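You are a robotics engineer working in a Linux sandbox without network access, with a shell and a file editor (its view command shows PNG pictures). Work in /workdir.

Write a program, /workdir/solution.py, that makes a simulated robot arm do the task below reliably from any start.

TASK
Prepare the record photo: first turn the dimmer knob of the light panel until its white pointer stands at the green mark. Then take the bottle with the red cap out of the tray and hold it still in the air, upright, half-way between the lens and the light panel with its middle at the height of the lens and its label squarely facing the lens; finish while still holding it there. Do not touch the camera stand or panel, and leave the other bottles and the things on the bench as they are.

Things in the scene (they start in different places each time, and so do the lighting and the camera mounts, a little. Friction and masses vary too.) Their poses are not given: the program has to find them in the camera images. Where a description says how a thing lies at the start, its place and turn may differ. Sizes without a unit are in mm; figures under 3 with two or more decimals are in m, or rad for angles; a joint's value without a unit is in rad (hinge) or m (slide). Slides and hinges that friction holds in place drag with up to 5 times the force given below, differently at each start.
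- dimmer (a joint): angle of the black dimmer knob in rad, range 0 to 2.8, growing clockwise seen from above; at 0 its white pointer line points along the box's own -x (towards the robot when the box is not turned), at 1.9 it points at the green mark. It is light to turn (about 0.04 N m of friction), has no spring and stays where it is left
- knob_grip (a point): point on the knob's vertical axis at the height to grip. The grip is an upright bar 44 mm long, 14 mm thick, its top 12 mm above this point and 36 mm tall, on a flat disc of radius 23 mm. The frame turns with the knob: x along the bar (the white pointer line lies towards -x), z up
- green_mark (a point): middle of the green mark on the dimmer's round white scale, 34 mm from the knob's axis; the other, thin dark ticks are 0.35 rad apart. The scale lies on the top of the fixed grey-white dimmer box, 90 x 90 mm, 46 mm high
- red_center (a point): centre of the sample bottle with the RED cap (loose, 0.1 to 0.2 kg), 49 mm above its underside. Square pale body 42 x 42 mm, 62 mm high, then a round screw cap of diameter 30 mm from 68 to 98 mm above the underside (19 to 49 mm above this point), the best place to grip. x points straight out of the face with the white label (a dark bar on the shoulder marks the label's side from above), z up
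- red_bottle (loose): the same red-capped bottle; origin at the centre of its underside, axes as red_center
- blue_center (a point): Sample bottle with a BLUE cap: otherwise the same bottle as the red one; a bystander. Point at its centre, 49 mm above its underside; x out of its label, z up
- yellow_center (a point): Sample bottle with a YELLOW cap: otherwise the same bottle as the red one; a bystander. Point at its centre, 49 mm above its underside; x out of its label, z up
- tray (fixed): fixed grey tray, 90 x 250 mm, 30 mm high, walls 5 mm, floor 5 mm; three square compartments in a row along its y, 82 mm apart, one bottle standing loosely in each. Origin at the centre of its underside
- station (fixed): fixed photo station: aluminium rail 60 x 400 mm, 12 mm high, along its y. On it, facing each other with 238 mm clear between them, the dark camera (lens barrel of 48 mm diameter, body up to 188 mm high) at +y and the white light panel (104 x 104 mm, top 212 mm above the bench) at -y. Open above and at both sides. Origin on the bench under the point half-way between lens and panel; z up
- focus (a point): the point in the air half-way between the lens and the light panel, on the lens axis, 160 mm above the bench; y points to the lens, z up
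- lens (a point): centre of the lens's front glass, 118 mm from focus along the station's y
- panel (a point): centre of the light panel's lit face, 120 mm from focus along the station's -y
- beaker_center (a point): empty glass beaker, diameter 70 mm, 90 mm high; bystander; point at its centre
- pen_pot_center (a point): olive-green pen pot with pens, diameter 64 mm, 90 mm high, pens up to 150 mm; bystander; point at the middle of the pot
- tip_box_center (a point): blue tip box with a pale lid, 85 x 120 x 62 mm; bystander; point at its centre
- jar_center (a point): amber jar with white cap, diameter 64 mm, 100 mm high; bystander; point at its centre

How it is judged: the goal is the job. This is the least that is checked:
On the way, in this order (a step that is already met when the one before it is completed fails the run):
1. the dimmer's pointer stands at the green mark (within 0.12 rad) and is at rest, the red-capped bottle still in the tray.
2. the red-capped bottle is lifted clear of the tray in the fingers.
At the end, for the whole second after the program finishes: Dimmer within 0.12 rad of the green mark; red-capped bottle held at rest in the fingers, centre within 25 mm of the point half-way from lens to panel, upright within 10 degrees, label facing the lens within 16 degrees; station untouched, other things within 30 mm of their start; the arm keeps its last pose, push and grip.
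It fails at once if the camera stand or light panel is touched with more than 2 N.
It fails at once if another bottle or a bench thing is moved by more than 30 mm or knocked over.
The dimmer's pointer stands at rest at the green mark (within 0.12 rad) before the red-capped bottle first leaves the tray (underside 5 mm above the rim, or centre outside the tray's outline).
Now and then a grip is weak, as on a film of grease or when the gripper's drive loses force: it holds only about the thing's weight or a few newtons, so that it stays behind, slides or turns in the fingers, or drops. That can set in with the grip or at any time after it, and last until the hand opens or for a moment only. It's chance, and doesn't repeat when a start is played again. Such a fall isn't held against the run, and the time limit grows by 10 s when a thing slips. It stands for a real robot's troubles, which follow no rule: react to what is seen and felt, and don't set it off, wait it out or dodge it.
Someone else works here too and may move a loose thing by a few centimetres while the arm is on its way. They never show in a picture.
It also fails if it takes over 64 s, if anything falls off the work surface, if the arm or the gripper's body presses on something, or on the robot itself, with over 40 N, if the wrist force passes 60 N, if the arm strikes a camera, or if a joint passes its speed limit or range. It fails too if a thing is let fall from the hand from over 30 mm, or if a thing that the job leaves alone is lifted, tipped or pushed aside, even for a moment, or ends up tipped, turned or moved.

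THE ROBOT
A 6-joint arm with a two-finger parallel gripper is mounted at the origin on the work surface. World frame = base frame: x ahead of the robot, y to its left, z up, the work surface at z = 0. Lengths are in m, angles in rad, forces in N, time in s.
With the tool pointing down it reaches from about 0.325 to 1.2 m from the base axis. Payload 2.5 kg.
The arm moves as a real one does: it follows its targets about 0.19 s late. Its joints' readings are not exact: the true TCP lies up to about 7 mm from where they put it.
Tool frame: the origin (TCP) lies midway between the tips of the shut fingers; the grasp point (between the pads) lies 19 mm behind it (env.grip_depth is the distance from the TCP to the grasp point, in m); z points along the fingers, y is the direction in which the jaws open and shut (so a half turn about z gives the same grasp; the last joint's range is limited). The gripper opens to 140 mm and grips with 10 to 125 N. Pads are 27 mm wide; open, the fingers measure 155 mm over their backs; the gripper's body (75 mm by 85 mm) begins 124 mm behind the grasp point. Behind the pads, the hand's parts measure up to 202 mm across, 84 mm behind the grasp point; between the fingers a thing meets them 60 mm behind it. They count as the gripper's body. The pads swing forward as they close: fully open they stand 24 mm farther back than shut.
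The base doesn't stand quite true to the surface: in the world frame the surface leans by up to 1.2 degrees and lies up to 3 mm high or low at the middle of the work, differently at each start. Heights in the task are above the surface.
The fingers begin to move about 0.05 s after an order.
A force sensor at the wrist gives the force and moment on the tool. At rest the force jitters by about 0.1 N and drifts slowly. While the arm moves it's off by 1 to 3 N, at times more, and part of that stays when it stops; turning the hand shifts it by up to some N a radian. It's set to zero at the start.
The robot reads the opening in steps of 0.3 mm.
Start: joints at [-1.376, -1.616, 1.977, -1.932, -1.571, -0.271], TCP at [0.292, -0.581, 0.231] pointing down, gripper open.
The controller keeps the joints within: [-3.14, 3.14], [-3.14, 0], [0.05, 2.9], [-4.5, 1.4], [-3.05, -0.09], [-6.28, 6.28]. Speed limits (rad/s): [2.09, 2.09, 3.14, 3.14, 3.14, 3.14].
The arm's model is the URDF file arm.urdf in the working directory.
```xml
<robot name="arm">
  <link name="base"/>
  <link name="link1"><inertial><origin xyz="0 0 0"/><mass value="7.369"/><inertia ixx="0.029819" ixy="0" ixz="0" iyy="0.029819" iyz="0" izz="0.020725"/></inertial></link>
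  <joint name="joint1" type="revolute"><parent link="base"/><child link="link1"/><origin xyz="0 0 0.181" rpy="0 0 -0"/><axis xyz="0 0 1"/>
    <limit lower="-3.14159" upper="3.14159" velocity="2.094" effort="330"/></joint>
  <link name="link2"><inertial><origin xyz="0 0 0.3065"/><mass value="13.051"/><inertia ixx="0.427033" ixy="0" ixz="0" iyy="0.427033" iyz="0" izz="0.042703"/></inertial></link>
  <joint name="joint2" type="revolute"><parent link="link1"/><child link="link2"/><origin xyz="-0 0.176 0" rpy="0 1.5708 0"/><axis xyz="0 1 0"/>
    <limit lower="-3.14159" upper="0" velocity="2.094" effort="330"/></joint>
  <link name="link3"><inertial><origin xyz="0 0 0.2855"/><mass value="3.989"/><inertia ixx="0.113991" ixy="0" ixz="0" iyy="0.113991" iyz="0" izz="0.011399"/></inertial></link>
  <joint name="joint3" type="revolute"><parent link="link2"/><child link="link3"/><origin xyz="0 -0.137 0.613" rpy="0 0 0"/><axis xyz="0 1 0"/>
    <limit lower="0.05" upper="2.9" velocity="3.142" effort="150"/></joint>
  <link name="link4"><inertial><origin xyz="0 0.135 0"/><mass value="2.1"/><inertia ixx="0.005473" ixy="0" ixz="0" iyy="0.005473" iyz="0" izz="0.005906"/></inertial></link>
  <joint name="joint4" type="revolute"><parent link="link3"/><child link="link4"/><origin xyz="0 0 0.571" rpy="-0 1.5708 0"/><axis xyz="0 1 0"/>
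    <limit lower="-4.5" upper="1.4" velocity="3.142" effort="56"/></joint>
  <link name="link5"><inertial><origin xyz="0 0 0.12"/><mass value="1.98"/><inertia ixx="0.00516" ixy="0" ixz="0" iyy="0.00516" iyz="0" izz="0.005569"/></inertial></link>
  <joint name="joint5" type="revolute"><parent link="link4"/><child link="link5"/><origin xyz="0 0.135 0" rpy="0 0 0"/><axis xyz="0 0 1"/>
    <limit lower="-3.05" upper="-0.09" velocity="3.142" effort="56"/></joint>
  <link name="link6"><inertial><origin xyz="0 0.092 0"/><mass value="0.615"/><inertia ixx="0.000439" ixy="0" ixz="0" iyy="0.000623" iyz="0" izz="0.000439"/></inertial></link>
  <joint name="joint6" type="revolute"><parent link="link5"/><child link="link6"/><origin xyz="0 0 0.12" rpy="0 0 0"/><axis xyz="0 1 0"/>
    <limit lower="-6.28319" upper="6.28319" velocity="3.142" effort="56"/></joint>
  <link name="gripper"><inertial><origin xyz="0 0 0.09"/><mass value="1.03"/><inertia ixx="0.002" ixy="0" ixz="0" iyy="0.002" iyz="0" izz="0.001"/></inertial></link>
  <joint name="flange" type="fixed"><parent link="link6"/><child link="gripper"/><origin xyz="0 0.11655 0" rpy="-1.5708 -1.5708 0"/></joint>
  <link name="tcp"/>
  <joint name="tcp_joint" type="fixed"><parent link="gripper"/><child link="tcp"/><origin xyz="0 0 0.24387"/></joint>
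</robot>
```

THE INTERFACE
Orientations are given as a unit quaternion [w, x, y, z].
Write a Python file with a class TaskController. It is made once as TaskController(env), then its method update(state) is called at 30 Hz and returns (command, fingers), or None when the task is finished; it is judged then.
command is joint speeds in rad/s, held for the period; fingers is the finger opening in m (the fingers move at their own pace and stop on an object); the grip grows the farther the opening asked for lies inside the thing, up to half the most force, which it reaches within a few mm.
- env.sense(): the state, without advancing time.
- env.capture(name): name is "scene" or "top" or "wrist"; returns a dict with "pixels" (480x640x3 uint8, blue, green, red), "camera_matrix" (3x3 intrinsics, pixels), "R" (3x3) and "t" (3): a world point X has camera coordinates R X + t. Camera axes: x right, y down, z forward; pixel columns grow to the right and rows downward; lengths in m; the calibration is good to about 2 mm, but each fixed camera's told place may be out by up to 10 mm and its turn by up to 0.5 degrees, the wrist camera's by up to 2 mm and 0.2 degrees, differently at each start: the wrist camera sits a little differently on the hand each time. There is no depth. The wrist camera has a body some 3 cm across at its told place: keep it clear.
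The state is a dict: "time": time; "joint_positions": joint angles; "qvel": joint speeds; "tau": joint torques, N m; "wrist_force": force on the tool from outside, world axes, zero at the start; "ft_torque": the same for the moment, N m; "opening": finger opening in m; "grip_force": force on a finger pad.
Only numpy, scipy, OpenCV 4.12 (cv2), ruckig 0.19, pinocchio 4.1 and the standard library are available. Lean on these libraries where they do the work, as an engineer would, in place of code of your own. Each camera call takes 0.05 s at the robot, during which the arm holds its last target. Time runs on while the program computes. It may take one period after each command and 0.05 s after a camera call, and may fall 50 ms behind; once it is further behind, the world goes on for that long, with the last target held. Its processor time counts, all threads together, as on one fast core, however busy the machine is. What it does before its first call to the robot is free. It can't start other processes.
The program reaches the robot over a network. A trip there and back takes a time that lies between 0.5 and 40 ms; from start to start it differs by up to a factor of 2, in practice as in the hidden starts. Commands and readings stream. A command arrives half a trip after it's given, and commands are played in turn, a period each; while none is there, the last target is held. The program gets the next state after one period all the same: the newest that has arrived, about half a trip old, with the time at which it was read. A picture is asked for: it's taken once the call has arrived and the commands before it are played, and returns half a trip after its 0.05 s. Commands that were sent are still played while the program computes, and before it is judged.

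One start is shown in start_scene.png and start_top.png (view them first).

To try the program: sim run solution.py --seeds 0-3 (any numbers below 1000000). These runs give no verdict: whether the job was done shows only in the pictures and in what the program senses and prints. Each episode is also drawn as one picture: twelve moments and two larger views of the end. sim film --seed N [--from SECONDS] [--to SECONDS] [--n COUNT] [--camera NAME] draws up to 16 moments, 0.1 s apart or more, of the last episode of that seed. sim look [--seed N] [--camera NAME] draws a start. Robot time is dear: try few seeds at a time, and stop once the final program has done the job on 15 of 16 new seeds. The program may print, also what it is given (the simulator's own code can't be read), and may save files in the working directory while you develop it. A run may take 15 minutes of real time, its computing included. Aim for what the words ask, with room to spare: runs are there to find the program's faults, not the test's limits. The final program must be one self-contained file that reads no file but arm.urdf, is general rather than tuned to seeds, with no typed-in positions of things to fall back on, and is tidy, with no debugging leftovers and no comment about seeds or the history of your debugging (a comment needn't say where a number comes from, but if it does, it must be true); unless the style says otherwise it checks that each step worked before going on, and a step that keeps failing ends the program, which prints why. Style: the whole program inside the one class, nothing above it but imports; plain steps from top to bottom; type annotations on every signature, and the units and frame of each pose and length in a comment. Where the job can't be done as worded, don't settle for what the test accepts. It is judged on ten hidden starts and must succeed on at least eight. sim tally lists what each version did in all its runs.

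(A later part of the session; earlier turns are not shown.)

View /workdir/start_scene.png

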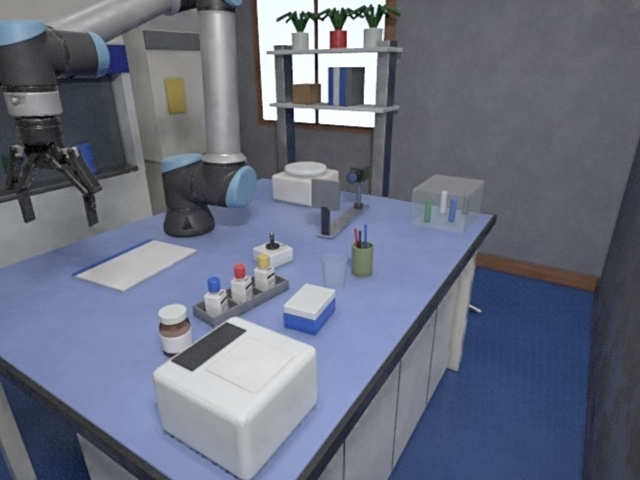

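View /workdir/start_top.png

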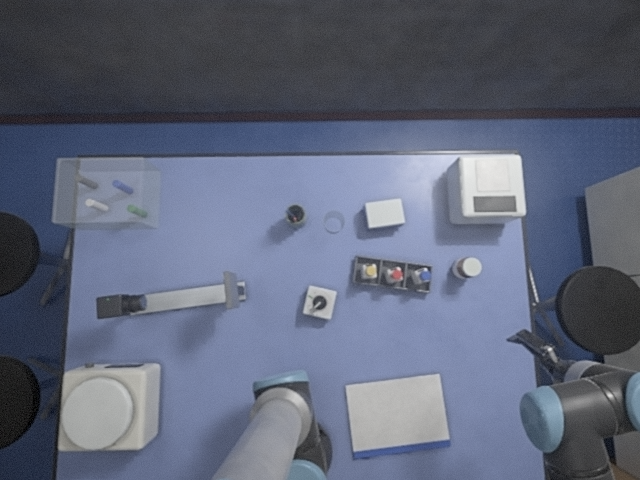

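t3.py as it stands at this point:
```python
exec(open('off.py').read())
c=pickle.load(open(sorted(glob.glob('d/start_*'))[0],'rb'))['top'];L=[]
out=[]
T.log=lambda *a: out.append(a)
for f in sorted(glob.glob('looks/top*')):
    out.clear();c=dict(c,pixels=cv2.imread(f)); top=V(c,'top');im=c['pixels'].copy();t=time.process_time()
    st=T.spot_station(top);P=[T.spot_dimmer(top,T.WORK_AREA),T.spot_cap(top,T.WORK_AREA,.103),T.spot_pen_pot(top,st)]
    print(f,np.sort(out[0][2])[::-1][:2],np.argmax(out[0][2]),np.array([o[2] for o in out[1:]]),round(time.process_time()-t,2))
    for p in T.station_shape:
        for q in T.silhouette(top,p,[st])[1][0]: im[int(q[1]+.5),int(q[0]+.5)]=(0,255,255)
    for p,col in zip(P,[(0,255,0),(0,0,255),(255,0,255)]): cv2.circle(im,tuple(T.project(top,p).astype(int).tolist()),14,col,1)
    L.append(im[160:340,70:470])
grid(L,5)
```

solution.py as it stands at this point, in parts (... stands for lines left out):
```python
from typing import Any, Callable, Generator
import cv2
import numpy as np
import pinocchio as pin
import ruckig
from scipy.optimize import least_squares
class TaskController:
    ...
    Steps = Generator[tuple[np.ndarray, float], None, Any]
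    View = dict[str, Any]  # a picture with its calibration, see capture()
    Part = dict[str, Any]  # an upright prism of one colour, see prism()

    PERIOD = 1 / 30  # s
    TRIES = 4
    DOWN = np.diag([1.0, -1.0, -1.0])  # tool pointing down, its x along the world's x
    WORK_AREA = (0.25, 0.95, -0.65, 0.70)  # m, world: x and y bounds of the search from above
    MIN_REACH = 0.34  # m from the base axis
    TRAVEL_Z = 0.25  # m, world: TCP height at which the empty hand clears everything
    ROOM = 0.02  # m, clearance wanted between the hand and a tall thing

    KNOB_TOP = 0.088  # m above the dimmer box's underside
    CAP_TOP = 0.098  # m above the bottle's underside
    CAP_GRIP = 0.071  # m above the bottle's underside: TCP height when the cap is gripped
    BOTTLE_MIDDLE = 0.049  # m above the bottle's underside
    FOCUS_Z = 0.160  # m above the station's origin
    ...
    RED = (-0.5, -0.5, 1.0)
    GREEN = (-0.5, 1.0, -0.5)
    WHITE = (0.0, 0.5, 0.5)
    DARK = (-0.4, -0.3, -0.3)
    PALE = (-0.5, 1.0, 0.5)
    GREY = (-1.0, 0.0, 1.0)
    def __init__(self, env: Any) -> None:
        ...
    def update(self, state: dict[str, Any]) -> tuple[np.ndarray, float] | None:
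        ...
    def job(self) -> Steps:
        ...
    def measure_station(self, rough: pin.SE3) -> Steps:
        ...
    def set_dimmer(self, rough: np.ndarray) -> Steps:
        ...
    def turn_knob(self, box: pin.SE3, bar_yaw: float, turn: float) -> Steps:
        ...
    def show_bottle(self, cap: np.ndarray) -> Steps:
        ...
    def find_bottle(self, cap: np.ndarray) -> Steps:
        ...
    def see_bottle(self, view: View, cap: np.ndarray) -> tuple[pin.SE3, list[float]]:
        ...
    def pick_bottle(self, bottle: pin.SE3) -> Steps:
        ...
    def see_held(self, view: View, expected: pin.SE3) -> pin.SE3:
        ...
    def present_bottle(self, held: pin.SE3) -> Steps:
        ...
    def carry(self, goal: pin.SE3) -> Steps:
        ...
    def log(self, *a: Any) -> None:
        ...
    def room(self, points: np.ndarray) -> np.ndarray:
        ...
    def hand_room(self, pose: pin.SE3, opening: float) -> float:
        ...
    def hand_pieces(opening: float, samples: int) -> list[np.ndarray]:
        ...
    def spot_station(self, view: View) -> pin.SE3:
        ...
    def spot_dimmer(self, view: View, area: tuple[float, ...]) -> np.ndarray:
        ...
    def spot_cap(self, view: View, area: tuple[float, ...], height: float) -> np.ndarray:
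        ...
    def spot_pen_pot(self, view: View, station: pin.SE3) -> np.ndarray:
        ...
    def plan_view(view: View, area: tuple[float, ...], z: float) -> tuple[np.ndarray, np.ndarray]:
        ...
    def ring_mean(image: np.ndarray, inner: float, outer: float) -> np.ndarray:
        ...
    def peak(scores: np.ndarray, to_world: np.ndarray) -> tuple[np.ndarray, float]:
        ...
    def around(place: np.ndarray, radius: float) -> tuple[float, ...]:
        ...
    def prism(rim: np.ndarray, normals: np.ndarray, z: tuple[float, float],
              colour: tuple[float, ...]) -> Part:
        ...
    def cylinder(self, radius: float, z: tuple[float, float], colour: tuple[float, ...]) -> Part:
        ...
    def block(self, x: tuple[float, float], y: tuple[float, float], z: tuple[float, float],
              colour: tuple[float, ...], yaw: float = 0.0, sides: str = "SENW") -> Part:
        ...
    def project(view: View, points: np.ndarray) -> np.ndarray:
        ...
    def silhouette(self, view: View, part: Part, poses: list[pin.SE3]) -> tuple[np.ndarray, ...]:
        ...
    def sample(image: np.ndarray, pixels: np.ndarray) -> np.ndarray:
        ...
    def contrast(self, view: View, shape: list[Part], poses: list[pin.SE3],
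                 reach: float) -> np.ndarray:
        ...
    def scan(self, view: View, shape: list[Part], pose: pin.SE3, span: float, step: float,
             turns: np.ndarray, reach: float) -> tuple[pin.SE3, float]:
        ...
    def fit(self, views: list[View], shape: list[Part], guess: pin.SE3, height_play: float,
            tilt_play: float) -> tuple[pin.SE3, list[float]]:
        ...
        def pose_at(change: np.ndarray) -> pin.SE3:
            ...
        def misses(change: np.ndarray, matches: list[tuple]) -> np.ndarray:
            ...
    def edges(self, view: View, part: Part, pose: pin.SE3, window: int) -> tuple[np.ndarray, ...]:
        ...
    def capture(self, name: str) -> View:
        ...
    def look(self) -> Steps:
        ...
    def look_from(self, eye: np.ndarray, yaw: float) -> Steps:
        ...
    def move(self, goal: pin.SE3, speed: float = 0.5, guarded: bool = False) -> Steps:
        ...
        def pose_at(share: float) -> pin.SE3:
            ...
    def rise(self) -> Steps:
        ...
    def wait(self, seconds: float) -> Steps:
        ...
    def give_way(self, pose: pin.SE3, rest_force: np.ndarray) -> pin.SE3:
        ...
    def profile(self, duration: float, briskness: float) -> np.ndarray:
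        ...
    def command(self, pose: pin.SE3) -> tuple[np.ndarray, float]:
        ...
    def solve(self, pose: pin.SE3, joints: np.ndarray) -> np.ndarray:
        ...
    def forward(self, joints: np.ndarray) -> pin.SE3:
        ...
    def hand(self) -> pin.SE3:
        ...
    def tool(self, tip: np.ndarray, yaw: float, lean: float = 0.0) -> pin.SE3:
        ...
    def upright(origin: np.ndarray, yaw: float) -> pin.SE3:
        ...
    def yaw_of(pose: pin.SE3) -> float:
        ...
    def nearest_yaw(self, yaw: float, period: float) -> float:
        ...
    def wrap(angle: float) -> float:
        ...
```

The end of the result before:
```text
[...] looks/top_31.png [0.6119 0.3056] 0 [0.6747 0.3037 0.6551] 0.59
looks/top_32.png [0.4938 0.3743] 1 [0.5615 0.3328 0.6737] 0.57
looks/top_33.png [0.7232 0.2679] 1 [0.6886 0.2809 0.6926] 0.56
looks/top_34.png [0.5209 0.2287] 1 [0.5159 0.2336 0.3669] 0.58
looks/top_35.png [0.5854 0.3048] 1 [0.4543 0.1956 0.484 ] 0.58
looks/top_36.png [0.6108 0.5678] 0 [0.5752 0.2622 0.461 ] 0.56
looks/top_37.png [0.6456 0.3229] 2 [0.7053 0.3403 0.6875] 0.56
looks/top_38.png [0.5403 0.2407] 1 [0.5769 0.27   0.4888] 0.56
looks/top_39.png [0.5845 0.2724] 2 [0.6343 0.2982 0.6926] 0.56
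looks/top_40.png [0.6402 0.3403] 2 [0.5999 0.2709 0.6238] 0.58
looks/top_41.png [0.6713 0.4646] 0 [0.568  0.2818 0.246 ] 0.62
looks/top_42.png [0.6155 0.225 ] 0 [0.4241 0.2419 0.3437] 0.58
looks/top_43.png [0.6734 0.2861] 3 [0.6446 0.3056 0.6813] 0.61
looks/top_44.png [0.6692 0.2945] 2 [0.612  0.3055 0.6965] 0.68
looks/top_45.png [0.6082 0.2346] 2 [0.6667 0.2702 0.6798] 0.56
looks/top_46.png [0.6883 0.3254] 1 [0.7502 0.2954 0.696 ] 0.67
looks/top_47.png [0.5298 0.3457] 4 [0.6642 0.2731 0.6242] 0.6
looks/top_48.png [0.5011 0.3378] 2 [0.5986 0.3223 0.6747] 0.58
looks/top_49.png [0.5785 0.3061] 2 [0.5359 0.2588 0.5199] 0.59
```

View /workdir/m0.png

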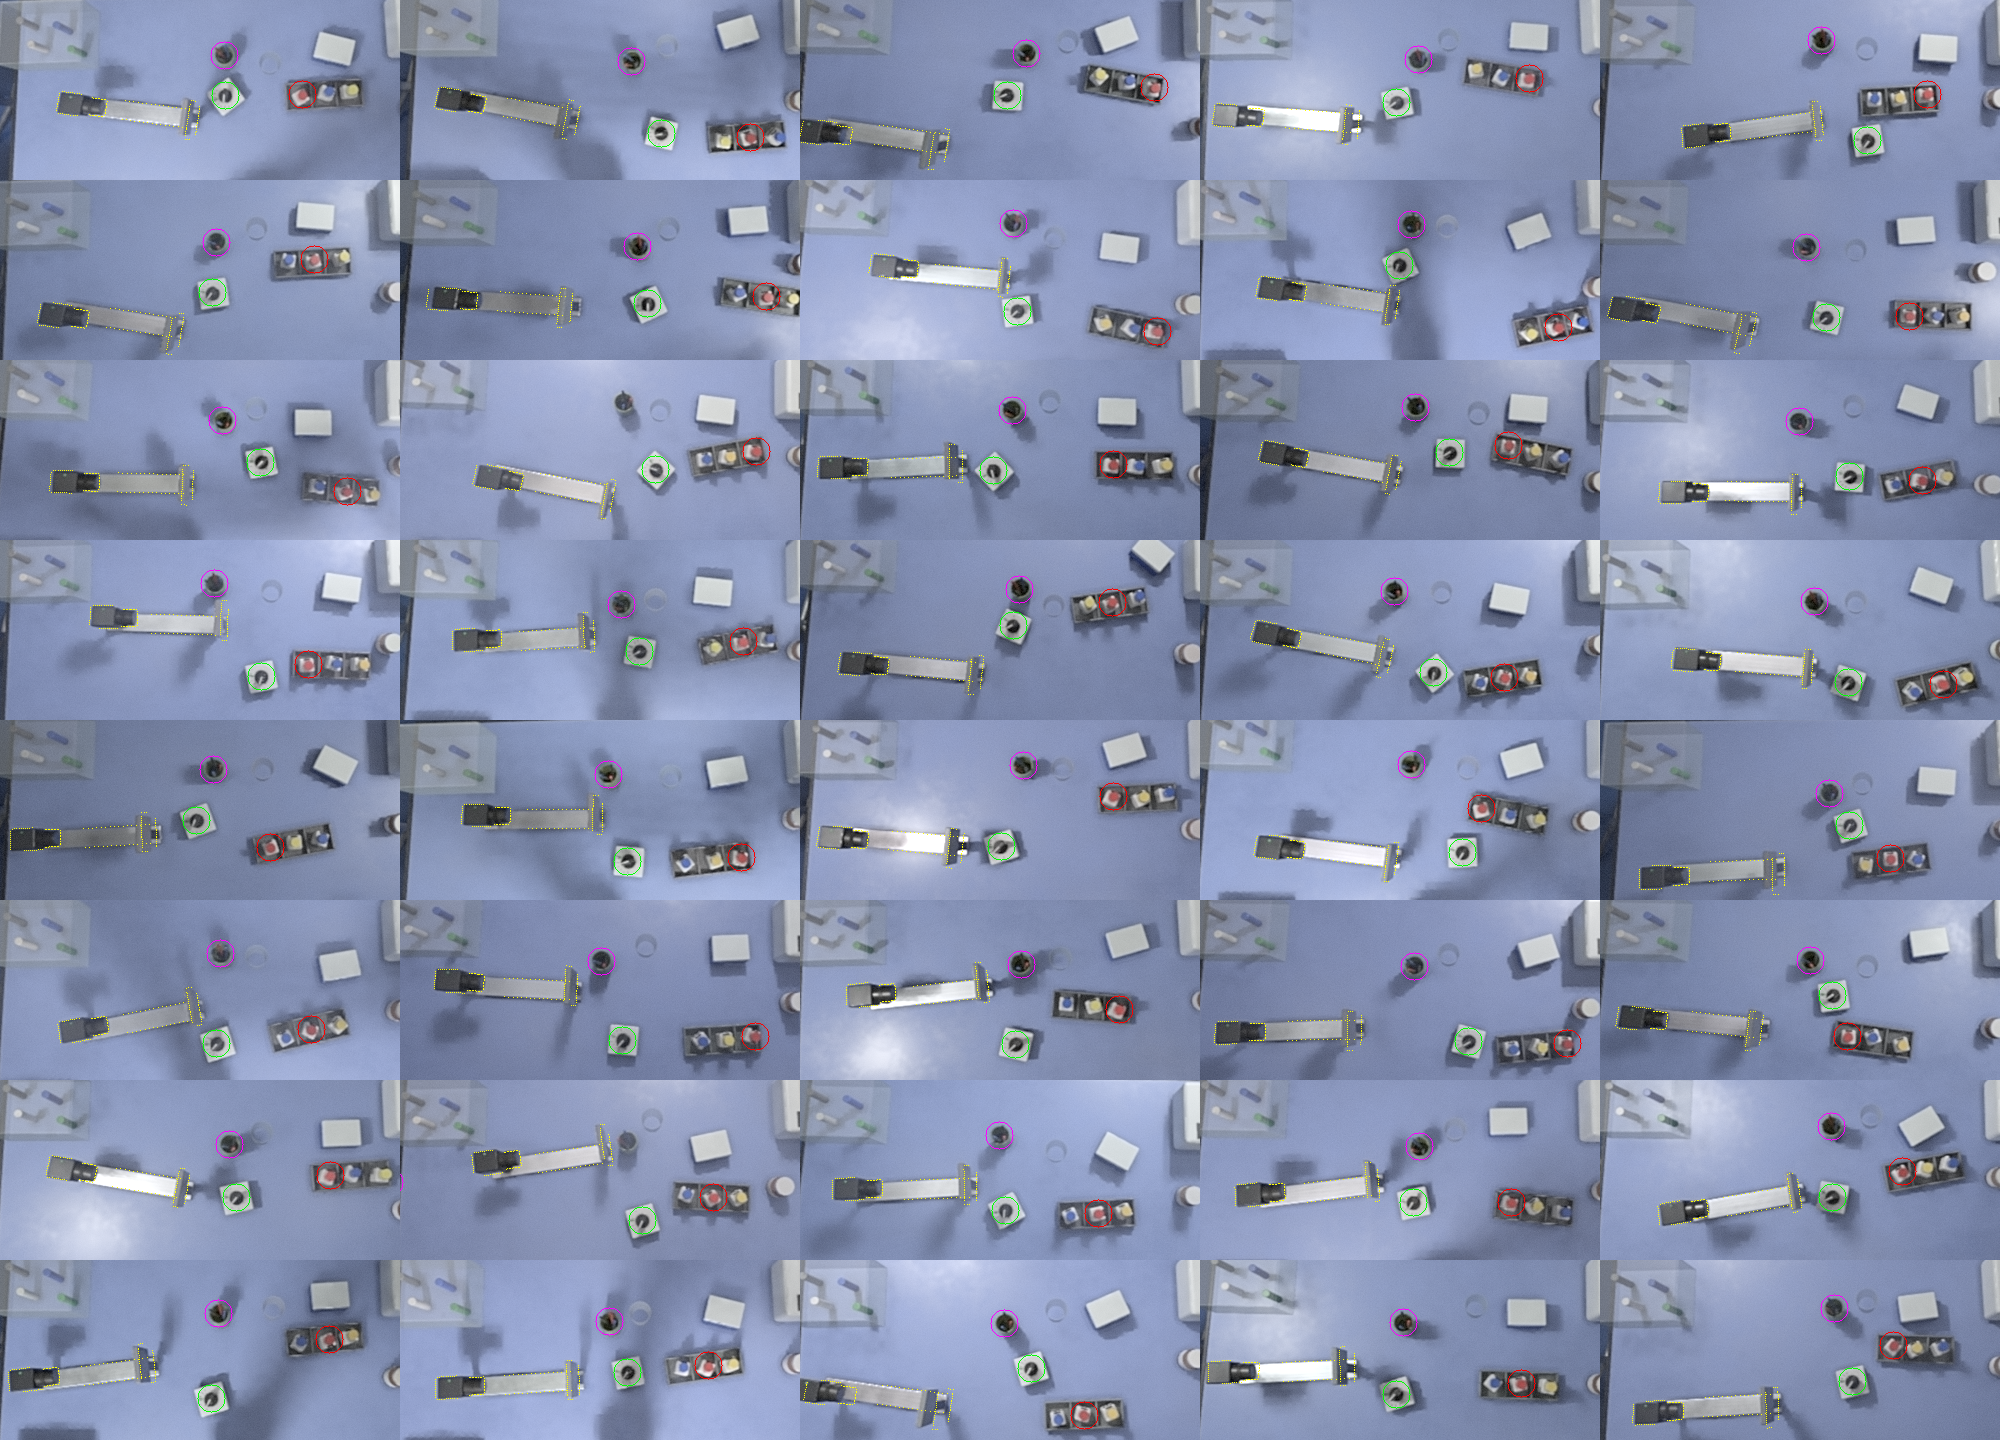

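```bash
cd /workdir; sed -i 's/WORK_AREA = (0.25, 0.95, -0.65, 0.70)/WORK_AREA = (0.27, 0.90, -0.56, 0.68)/' solution.py; sed -i 's/print(f,np.sort/print(f,P[2],np.sort/' t3.py; python t3.py | cut -c1-100 | awk '{printf "%s %s %s | ", $2,$3,$4} END{print ""}'; cat > go.sh <<'E'
cat solution.py tail.py $2 > dev.py; sim run dev.py --seeds $1
E
cat > ov.py <<'E'
import sys
exec(open('off.py').read())
f=sys.argv[1] if len(sys.argv)>1 else sorted(glob.glob('d/run_*'))[-1]
r=pickle.load(open(f,'rb'));L=[]
for i,px,clear in r['log']:
    px=np.concatenate(px);ok=clear[(px[:,1]/2).astype(int).clip(0,239),(px[:,0]/2).astype(int).clip(0,319)]
    im=dr(r['views'][i]['pixels'],px,ok,390);cv2.putText(im,'v%d'%i,(5,25),0,.8,(0,0,255),2);L.append(im)
grid(L,5)
E
bash go.sh 5
```

```text
   | [0.7 0.004 0.09 | [ 0.684 -0.02 | [ 0.706 -0.002 | [0.688 0.02 0.09 | [0.748 0.012 0.09 | [0.68 0.028 0.09 | [ 0.666 -0.038 | [0.738 0.038 0.09 | [0.734 0.042 0.09 | [0.662 0.056 0.09 | [0.686 0.008 0.09 | [0.74 0.006 0.09 | [0.716 0.04 0.09 | [0.726 0.03 0.09 | [0.68 0.078 0.09 | [0.736 0.034 0.09 | [0.672 0.01 0.09 | [0.72 0.018 0.09 | [0.71 0.096 0.09 | [0.68 0.034 0.09 | [0.72 0.036 0.09 | [0.704 0.052 0.09 | [0.732 0.008 0.09 | [0.734 0.044 0.09 | [ 0.646 -0.014 | [0.706 0.014 0.09 | [0.682 0.072 0.09 | [0.674 0.012 0.09 | [0.666 0.032 0.09 | [0.684 0.046 0.09 | [ 0.674 -0.014 | [ 0.52 -0.24 | [0.698 0.078 0.09 | [0.666 0.016 0.09 | [ 0.73 -0.018 | [0.706 0.02 0.09 | [0.68 0.048 0.09 | [0.676 0.062 0.09 | [0.678 0.066 0.09 | [ 0.722 -0.026 | 
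seed 5: ran (30.36 s, 0.42 s of it while the program computed)
  peaks (forces smoothed over 0.04 s; joint_speed as a share of its limit): {'wrist_N': 17.44, 'joint_speed': 0.59}
  printed:
    d/run_1799216548299.pkl
      0.0 [v0] top station xyz[561.5 232.9   0. ] rpy[ 0.   0.  -5.1] [0.186 0.27  0.678 0.148 0.157 0.165 0.21  0.182]
      0.0 [v0] spot dimmer [ 0.548 -0.014  0.052] 0.529
      0.0 [v0] spot cap [ 0.572 -0.328  0.098] 0.315
      0.0 [v0] spot pot [0.682 0.07  0.09 ] 0.695
      4.5 [v2] station xyz[555.4 231.3  -0.5] rpy[ 0.2  0.1 -4.5] [0.672 0.967 0.717 0.452]
      6.0 [v3] spot dimmer [ 0.55  -0.008  0.052] 0.633
      7.0 [v4] box xyz[548.   -9.5  -8.7] rpy[  0.2   0.1 -25.4] [0.8   0.838 0.85 ]
      7.0 [v4] knob xyz[547.5  -9.3  -8.7] rpy[  0.1   0.2 -53.3] [0.947]
    7.0 s: the dimmer stands at 0.488 rad
      7.0 [v4] grip 0.020 -0.931 0.000 0.014 [0.02  0.02  0.02  0.017 0.018 0.017 0.02  0.002 0.    0.002]
      10.4 [v5] bottom False
      16.2 [v6] box xyz[543.5  -7.9  -9.4] rpy[  0.2   0.2 -25.2] [0.975 0.875 0.85 ]
      16.2 [v6] knob xyz[543.7  -8.4  -9.4] rpy[  -0.2    0.1 -134.7] [0.947]
    16.2 s: the dimmer stands at 1.912 rad
      17.7 [v7] spot cap [ 0.572 -0.324  0.098] 0.439
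      17.7 [v7] bottle xyz[ 571.4 -320.   -15.8] rpy[ -0.1  -1.9 109.7] [1.    0.925 0.85 ]
      17.7 [v7] rooms [0.02 0.02 0.02 0.02 0.02 0.02 0.02 0.02]
      20.6 [v8] spot cap [ 0.576 -0.325  0.082] 0.467
      20.6 [v8] bottle xyz[ 575.9 -321.   -12.1] rpy[ -0.7  -1.1 110.4] [0.9   0.744 0.85 ]
      20.6 [v8] bottle2 xyz[ 575.6 -320.3   -7.8] rpy[ -0.7  -0.8 110.6] [0.438 0.557 0.8  ]
      22.1 [v9] bottom xyz[-0.2  0.7 73.5] rpy[179.3   0.9  -0.3] [0.875 0.657 0.425]
      22.7 [v10] held xyz[-0.2  0.9 71. ] rpy[179.    0.1  -0.9] [0.25  0.75  0.875]
      23.5 [v11] held xyz[ 0.3  0.9 71.9] rpy[179.1   0.3  -1.6] [0.333 0.762 0.775]
      23.5 [v11] via [0.391 0.13  0.202] 0.036
      28.7 [v12] held xyz[-4.   0.8 62.7] rpy[179.1  -5.   -0.7] [0.25  0.421 0.875]
      29.0 [v13] held xyz[ -3.9 -10.8  40.7] rpy[-169.4   -9.6   -0. ] [0.455 0.667 0.8  ]
    29.0 s: the bottle is held at the focus
seed 5 drawn, picture: /workdir/pics/film_6_5.png
1 run
```

```bash
cd /workdir; python ov.py; cat > sig.py <<'E'
import sys,pickle,numpy as np
np.set_printoptions(precision=3,suppress=True,linewidth=200)
r=np.array(pickle.load(open(sys.argv[1],'rb'))['st']);a,b,k=float(sys.argv[2]),float(sys.argv[3]),int(sys.argv[4])
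r[:,[4,6,7,8,9]]*=1000
for x in r[(r[:,0]>a)&(r[:,0]<b)][::k]: print('%.2f F %6.1f %6.1f %6.1f  open %.1f grip %.1f ask %.1f  tcp %.1f %.1f %.1f Mz %.2f'%(*x[:10],x[12]))
E
f=$(ls d/run_* | tail -1); python sig.py $f 10 14.5 3;python sig.py $f 22 30 5
```

View /workdir/m0.png

View /workdir/pics/film_6_5.png

```text
d/run_1799216608551.pkl
10.03 F   -0.7   -0.5    0.2  open 31.9 grip 0.0 ask 32.0  tcp 548.0 -9.8 59.3 Mz 0.01
10.13 F   -0.1    0.0   -0.1  open 31.9 grip 0.0 ask 32.0  tcp 548.0 -9.8 59.3 Mz 0.01
10.23 F   -0.2   -0.3   -0.2  open 31.9 grip 0.0 ask 32.0  tcp 548.0 -9.8 59.3 Mz 0.02
10.33 F   -0.4   -0.3   -0.0  open 31.9 grip 0.0 ask 32.0  tcp 548.0 -9.8 59.3 Mz 0.01
10.48 F   -0.4   -0.3   -0.1  open 29.5 grip 0.0 ask 20.0  tcp 548.0 -9.8 59.3 Mz -0.00
10.58 F   -0.4   -0.3   -0.0  open 19.9 grip 0.0 ask 20.0  tcp 548.0 -9.8 59.3 Mz 0.00
10.68 F   -0.5   -0.2   -0.0  open 19.3 grip 0.0 ask 18.4  tcp 548.0 -9.8 59.3 Mz 0.02
10.78 F   -0.1   -0.3    0.1  open 17.6 grip 0.0 ask 16.8  tcp 548.0 -9.8 59.3 Mz 0.01
10.88 F   -3.3   -2.1    2.4  open 15.9 grip 1.6 ask 15.2  tcp 548.0 -9.8 59.3 Mz 0.03
10.98 F  -10.3   -4.5    9.8  open 14.6 grip 5.3 ask 13.6  tcp 547.9 -9.8 59.3 Mz 0.06
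11.08 F  -12.1   -4.7   12.7  open 13.3 grip 17.9 ask 12.1  tcp 547.6 -9.9 59.3 Mz 0.07
11.18 F  -10.8   -4.0   12.3  open 12.6 grip 38.6 ask 11.0  tcp 547.3 -10.0 59.3 Mz 0.08
11.28 F   -7.3   -3.5    8.1  open 12.6 grip 39.5 ask 11.0  tcp 547.0 -10.0 59.3 Mz 0.08
11.38 F   -3.9   -2.9    5.1  open 12.6 grip 39.3 ask 11.0  tcp 546.9 -10.1 59.3 Mz 0.10
11.48 F   -2.3   -2.7    3.5  open 12.6 grip 39.1 ask 11.0  tcp 546.9 -10.1 59.3 Mz 0.09
11.58 F   -1.1   -2.3    2.7  open 12.6 grip 39.1 ask 11.0  tcp 546.9 -10.2 59.3 Mz 0.10
11.68 F   -1.6   -3.2    3.8  open 12.6 grip 39.2 ask 11.0  tcp 546.9 -10.2 59.3 Mz 0.10
11.78 F   -3.3   -3.0    4.4  open 12.6 grip 39.3 ask 11.0  tcp 546.9 -10.2 59.3 Mz 0.09
11.88 F   -3.7   -3.4    6.5  open 12.6 grip 39.5 ask 11.0  tcp 546.8 -10.3 59.3 Mz 0.08
11.98 F   -4.6   -2.5    6.9  open 12.6 grip 39.7 ask 11.0  tcp 546.7 -10.3 59.3 Mz 0.08
12.08 F   -5.4   -1.7    8.0  open 12.6 grip 39.8 ask 11.0  tcp 546.7 -10.3 59.3 Mz 0.07
12.18 F   -5.6   -2.9   10.2  open 12.6 grip 39.9 ask 11.0  tcp 546.5 -10.3 59.3 Mz 0.07
12.28 F   -5.9   -1.8    9.7  open 12.6 grip 39.9 ask 11.0  tcp 546.4 -10.3 59.3 Mz 0.07
12.38 F   -6.0   -2.2   11.3  open 12.6 grip 40.0 ask 11.0  tcp 546.3 -10.3 59.3 Mz 0.05
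12.48 F   -6.1   -1.4   10.8  open 12.6 grip 40.0 ask 11.0  tcp 546.2 -10.4 59.3 Mz 0.05
12.58 F   -6.3   -1.5   11.4  open 12.6 grip 40.0 ask 11.0  tcp 546.0 -10.4 59.3 Mz 0.06
12.68 F   -6.5   -1.6   11.4  open 12.6 grip 40.0 ask 11.0  tcp 545.9 -10.4 59.3 Mz 0.05
12.78 F   -5.7   -1.4   12.5  open 12.6 grip 39.9 ask 11.0  tcp 545.8 -10.4 59.3 Mz 0.06
12.88 F   -6.0   -0.6   12.1  open 12.6 grip 39.9 ask 11.0  tcp 545.7 -10.4 59.3 Mz 0.06
12.98 F   -6.7    0.1   12.7  open 12.6 grip 39.9 ask 11.0  tcp 545.5 -10.4 59.3 Mz 0.07
13.08 F   -5.3    0.7   13.5  open 12.6 grip 39.9 ask 11.0  tcp 545.4 -10.4 59.3 Mz 0.07
13.18 F   -4.7    0.6   10.9  open 12.6 grip 39.6 ask 11.0  tcp 545.3 -10.4 59.3 Mz 0.08
13.28 F   -4.1    1.6   11.9  open 12.6 grip 39.6 ask 11.0  tcp 545.2 -10.4 59.3 Mz 0.07
13.38 F   -3.6    1.6   12.0  open 12.6 grip 39.6 ask 11.0  tcp 545.2 -10.3 59.3 Mz 0.08
13.48 F   -2.7    1.5   11.4  open 12.6 grip 39.5 ask 11.0  tcp 545.1 -10.3 59.3 Mz 0.08
13.58 F   -2.1    1.5   10.7  open 12.6 grip 39.4 ask 11.0  tcp 545.1 -10.3 59.3 Mz 0.08
13.68 F   -1.6    1.2   10.3  open 12.6 grip 39.4 ask 11.0  tcp 545.1 -10.3 59.3 Mz 0.09
13.78 F   -1.4    1.3   10.2  open 12.6 grip 39.4 ask 11.0  tcp 545.1 -10.3 59.3 Mz 0.09
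13.88 F   -1.4    1.3   10.0  open 12.6 grip 39.4 ask 32.0  tcp 545.1 -10.3 59.3 Mz 0.08
13.98 F    3.3   -1.1   -0.1  open 30.2 grip 0.0 ask 32.0  tcp 545.1 -10.3 59.3 Mz -0.01
14.08 F    3.2   -1.1   -0.1  open 31.9 grip 0.0 ask 32.0  tcp 545.1 -10.3 59.3 Mz -0.02
14.18 F    3.1   -1.1   -0.0  open 31.9 grip 0.0 ask 32.0  tcp 545.1 -10.3 59.4 Mz -0.02
14.28 F    3.3   -1.1   -0.5  open 31.9 grip 0.0 ask 32.0  tcp 545.1 -10.3 62.4 Mz -0.02
14.38 F    3.5   -1.2   -1.0  open 31.9 grip 0.0 ask 32.0  tcp 545.1 -10.3 74.1 Mz -0.03
14.48 F    3.3   -1.2   -1.5  open 31.9 grip 0.0 ask 32.0  tcp 545.1 -10.3 95.8 Mz -0.02
22.01 F    1.6   -5.7   -0.1  open 50.1 grip 0.0 ask 50.0  tcp 575.2 -321.5 63.1 Mz 0.19
22.23 F    1.7   -5.5    0.0  open 47.8 grip 0.0 ask 34.0  tcp 575.2 -321.5 63.1 Mz 0.18
22.39 F    2.3   -5.7    2.5  open 27.2 grip 61.1 ask 20.0  tcp 575.2 -321.5 63.1 Mz 0.18
22.56 F    1.4   -5.8    3.0  open 27.2 grip 61.3 ask 20.0  tcp 575.2 -321.5 63.1 Mz 0.18
22.77 F    1.3   -5.9    3.0  open 27.2 grip 61.3 ask 20.0  tcp 575.2 -321.5 63.2 Mz 0.18
22.94 F    1.3   -5.4   -2.5  open 27.2 grip 61.1 ask 20.0  tcp 575.2 -321.5 67.7 Mz 0.18
23.11 F    1.9   -5.6   -2.5  open 27.2 grip 61.1 ask 20.0  tcp 575.2 -321.5 76.6 Mz 0.19
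23.27 F    0.9   -5.4   -1.8  open 27.2 grip 61.1 ask 20.0  tcp 575.2 -321.5 78.1 Mz 0.18
23.44 F    1.7   -5.6   -1.7  open 27.2 grip 61.1 ask 20.0  tcp 575.2 -321.5 78.1 Mz 0.19
23.66 F    1.6   -5.5   -2.1  open 27.2 grip 61.1 ask 20.0  tcp 575.2 -321.5 79.9 Mz 0.18
23.82 F    1.4   -5.2   -3.1  open 27.2 grip 61.1 ask 20.0  tcp 575.2 -321.5 94.7 Mz 0.19
23.99 F    1.3   -5.7   -2.2  open 27.2 grip 61.1 ask 20.0  tcp 575.2 -321.5 123.9 Mz 0.19
24.16 F    1.5   -6.6   -2.5  open 27.2 grip 61.1 ask 20.0  tcp 575.2 -321.5 156.7 Mz 0.18
24.32 F    0.9   -5.1   -1.8  open 27.2 grip 61.1 ask 20.0  tcp 575.2 -321.5 185.9 Mz 0.18
24.49 F    1.1   -6.3   -1.8  open 27.2 grip 61.1 ask 20.0  tcp 575.2 -321.5 200.7 Mz 0.17
24.66 F    1.6   -5.2   -1.1  open 27.2 grip 61.1 ask 20.0  tcp 575.2 -321.5 202.5 Mz 0.18
24.82 F    2.0   -6.0   -1.7  open 27.2 grip 61.1 ask 20.0  tcp 571.8 -313.3 202.5 Mz 0.19
24.99 F    2.1   -6.8   -1.5  open 27.2 grip 61.1 ask 20.0  tcp 559.5 -283.2 202.5 Mz 0.18
25.16 F    2.6   -8.2   -1.8  open 27.2 grip 61.1 ask 20.0  tcp 541.1 -238.3 202.5 Mz 0.19
25.32 F    2.5   -5.7   -1.8  open 27.2 grip 61.1 ask 20.0  tcp 522.3 -192.4 202.5 Mz 0.18
25.49 F    2.0   -6.1   -0.9  open 27.2 grip 61.1 ask 20.0  tcp 503.6 -146.5 202.5 Mz 0.19
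25.66 F    3.6   -5.0   -1.8  open 27.2 grip 61.1 ask 20.0  tcp 484.8 -100.6 202.5 Mz 0.20
25.82 F    0.9   -5.9   -1.6  open 27.2 grip 61.1 ask 20.0  tcp 466.0 -54.7 202.5 Mz 0.19
25.99 F    1.2   -5.9   -1.5  open 27.2 grip 61.1 ask 20.0  tcp 447.2 -8.8 202.5 Mz 0.20
26.16 F   -1.1   -4.9   -0.8  open 27.2 grip 61.1 ask 20.0  tcp 428.4 37.1 202.5 Mz 0.20
26.32 F    0.9   -4.6   -1.2  open 27.2 grip 61.1 ask 20.0  tcp 409.7 82.8 202.5 Mz 0.20
26.49 F    1.4   -3.8   -2.9  open 27.2 grip 61.1 ask 20.0  tcp 395.7 117.1 202.5 Mz 0.19
26.66 F    0.8   -3.5   -1.2  open 27.2 grip 61.1 ask 20.0  tcp 390.7 129.2 202.5 Mz 0.21
26.82 F    0.0   -5.3   -1.6  open 27.2 grip 61.1 ask 20.0  tcp 391.5 130.1 202.5 Mz 0.21
26.99 F    0.1   -6.1   -1.9  open 27.2 grip 61.1 ask 20.0  tcp 406.0 139.0 202.5 Mz 0.21
27.16 F   -0.6   -7.0   -0.9  open 27.2 grip 61.1 ask 20.0  tcp 440.1 159.8 202.5 Mz 0.21
27.32 F    0.5   -4.9   -1.5  open 27.2 grip 61.1 ask 20.0  tcp 481.6 185.2 202.5 Mz 0.20
27.49 F    1.6   -5.2   -1.0  open 27.2 grip 61.1 ask 20.0  tcp 522.1 209.9 202.5 Mz 0.21
27.66 F    1.3   -5.9   -0.3  open 27.2 grip 61.1 ask 20.0  tcp 548.7 226.2 202.5 Mz 0.20
27.82 F    1.6   -4.6   -2.1  open 27.2 grip 61.1 ask 20.0  tcp 555.9 230.6 202.5 Mz 0.20
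27.99 F    1.1   -5.2   -1.3  open 27.2 grip 61.1 ask 20.0  tcp 556.0 230.6 200.8 Mz 0.21
28.16 F    0.2   -5.3   -1.4  open 27.2 grip 61.1 ask 20.0  tcp 556.0 230.6 190.0 Mz 0.21
28.32 F    0.7   -5.4   -1.5  open 27.2 grip 61.1 ask 20.0  tcp 556.0 230.6 182.7 Mz 0.21
28.49 F    0.2   -5.1   -2.3  open 27.2 grip 61.1 ask 20.0  tcp 556.0 230.6 182.5 Mz 0.21
28.66 F    0.3   -5.5   -1.8  open 27.2 grip 61.1 ask 20.0  tcp 556.0 230.6 182.5 Mz 0.22
28.88 F    0.3   -5.3   -1.5  open 27.2 grip 61.1 ask 20.0  tcp 556.0 230.6 182.5 Mz 0.20
```

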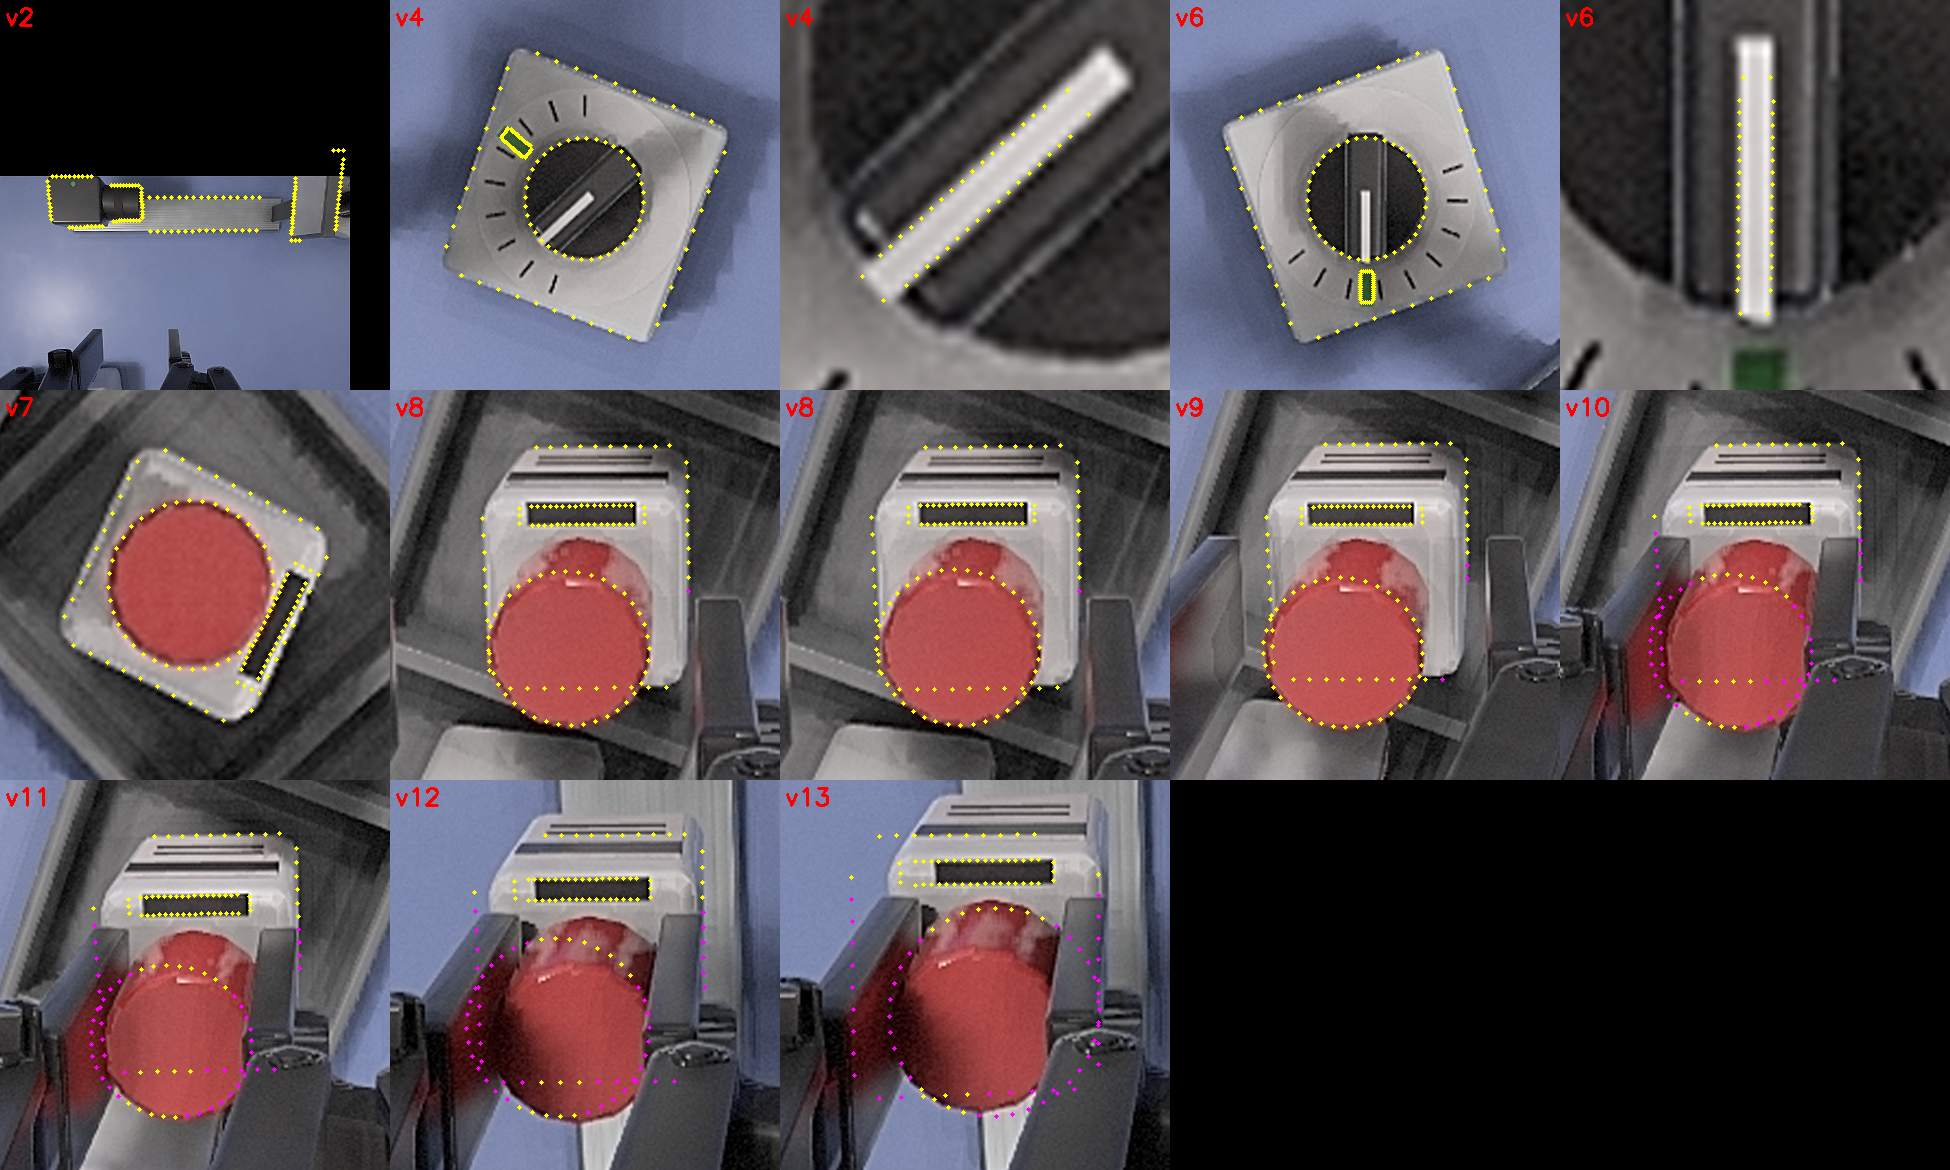

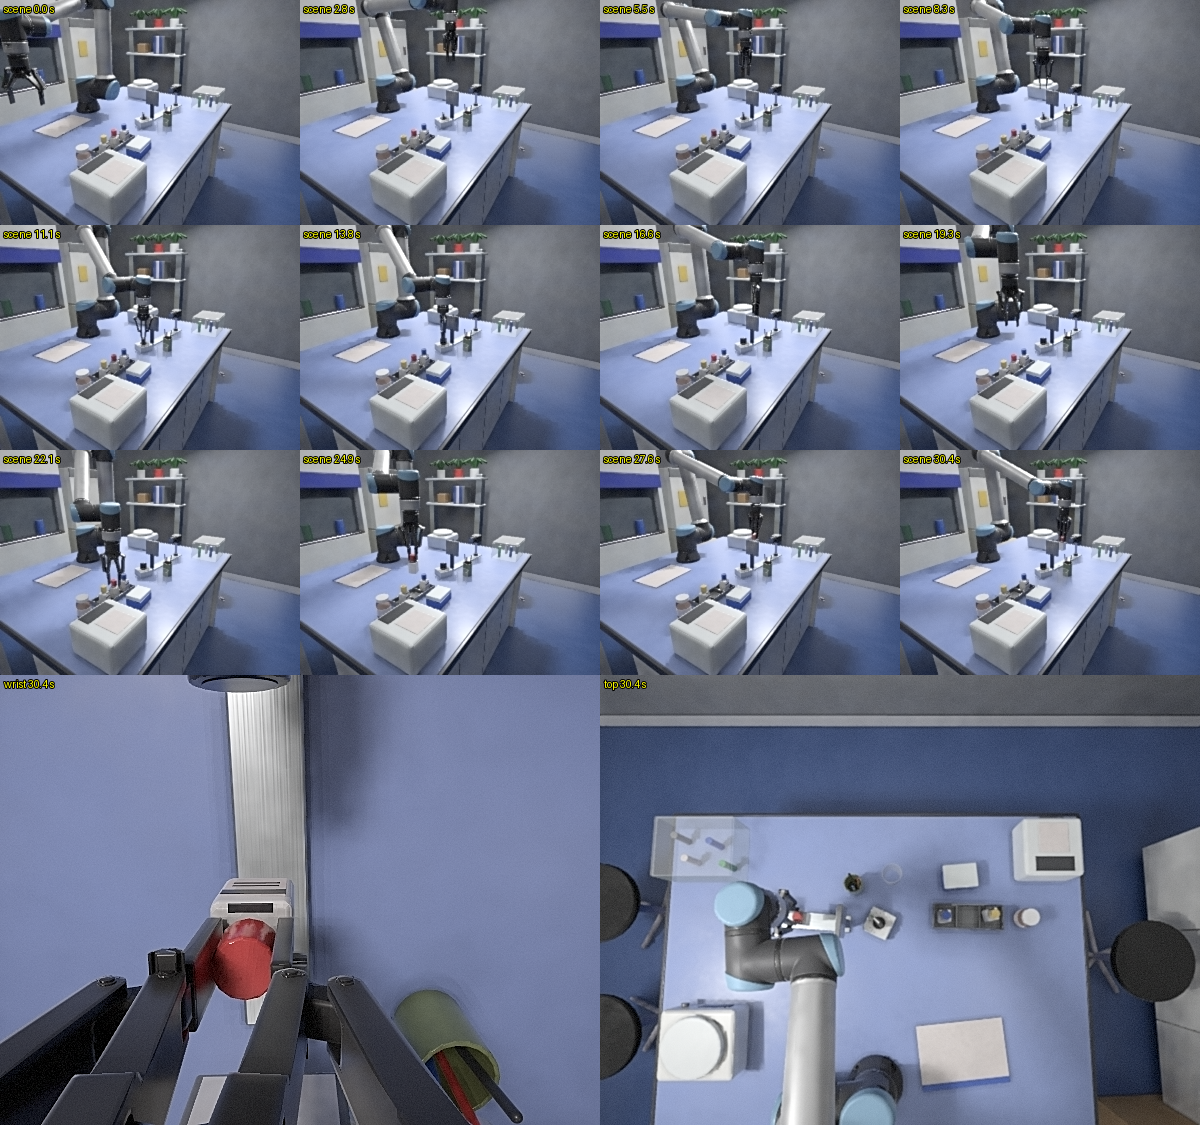

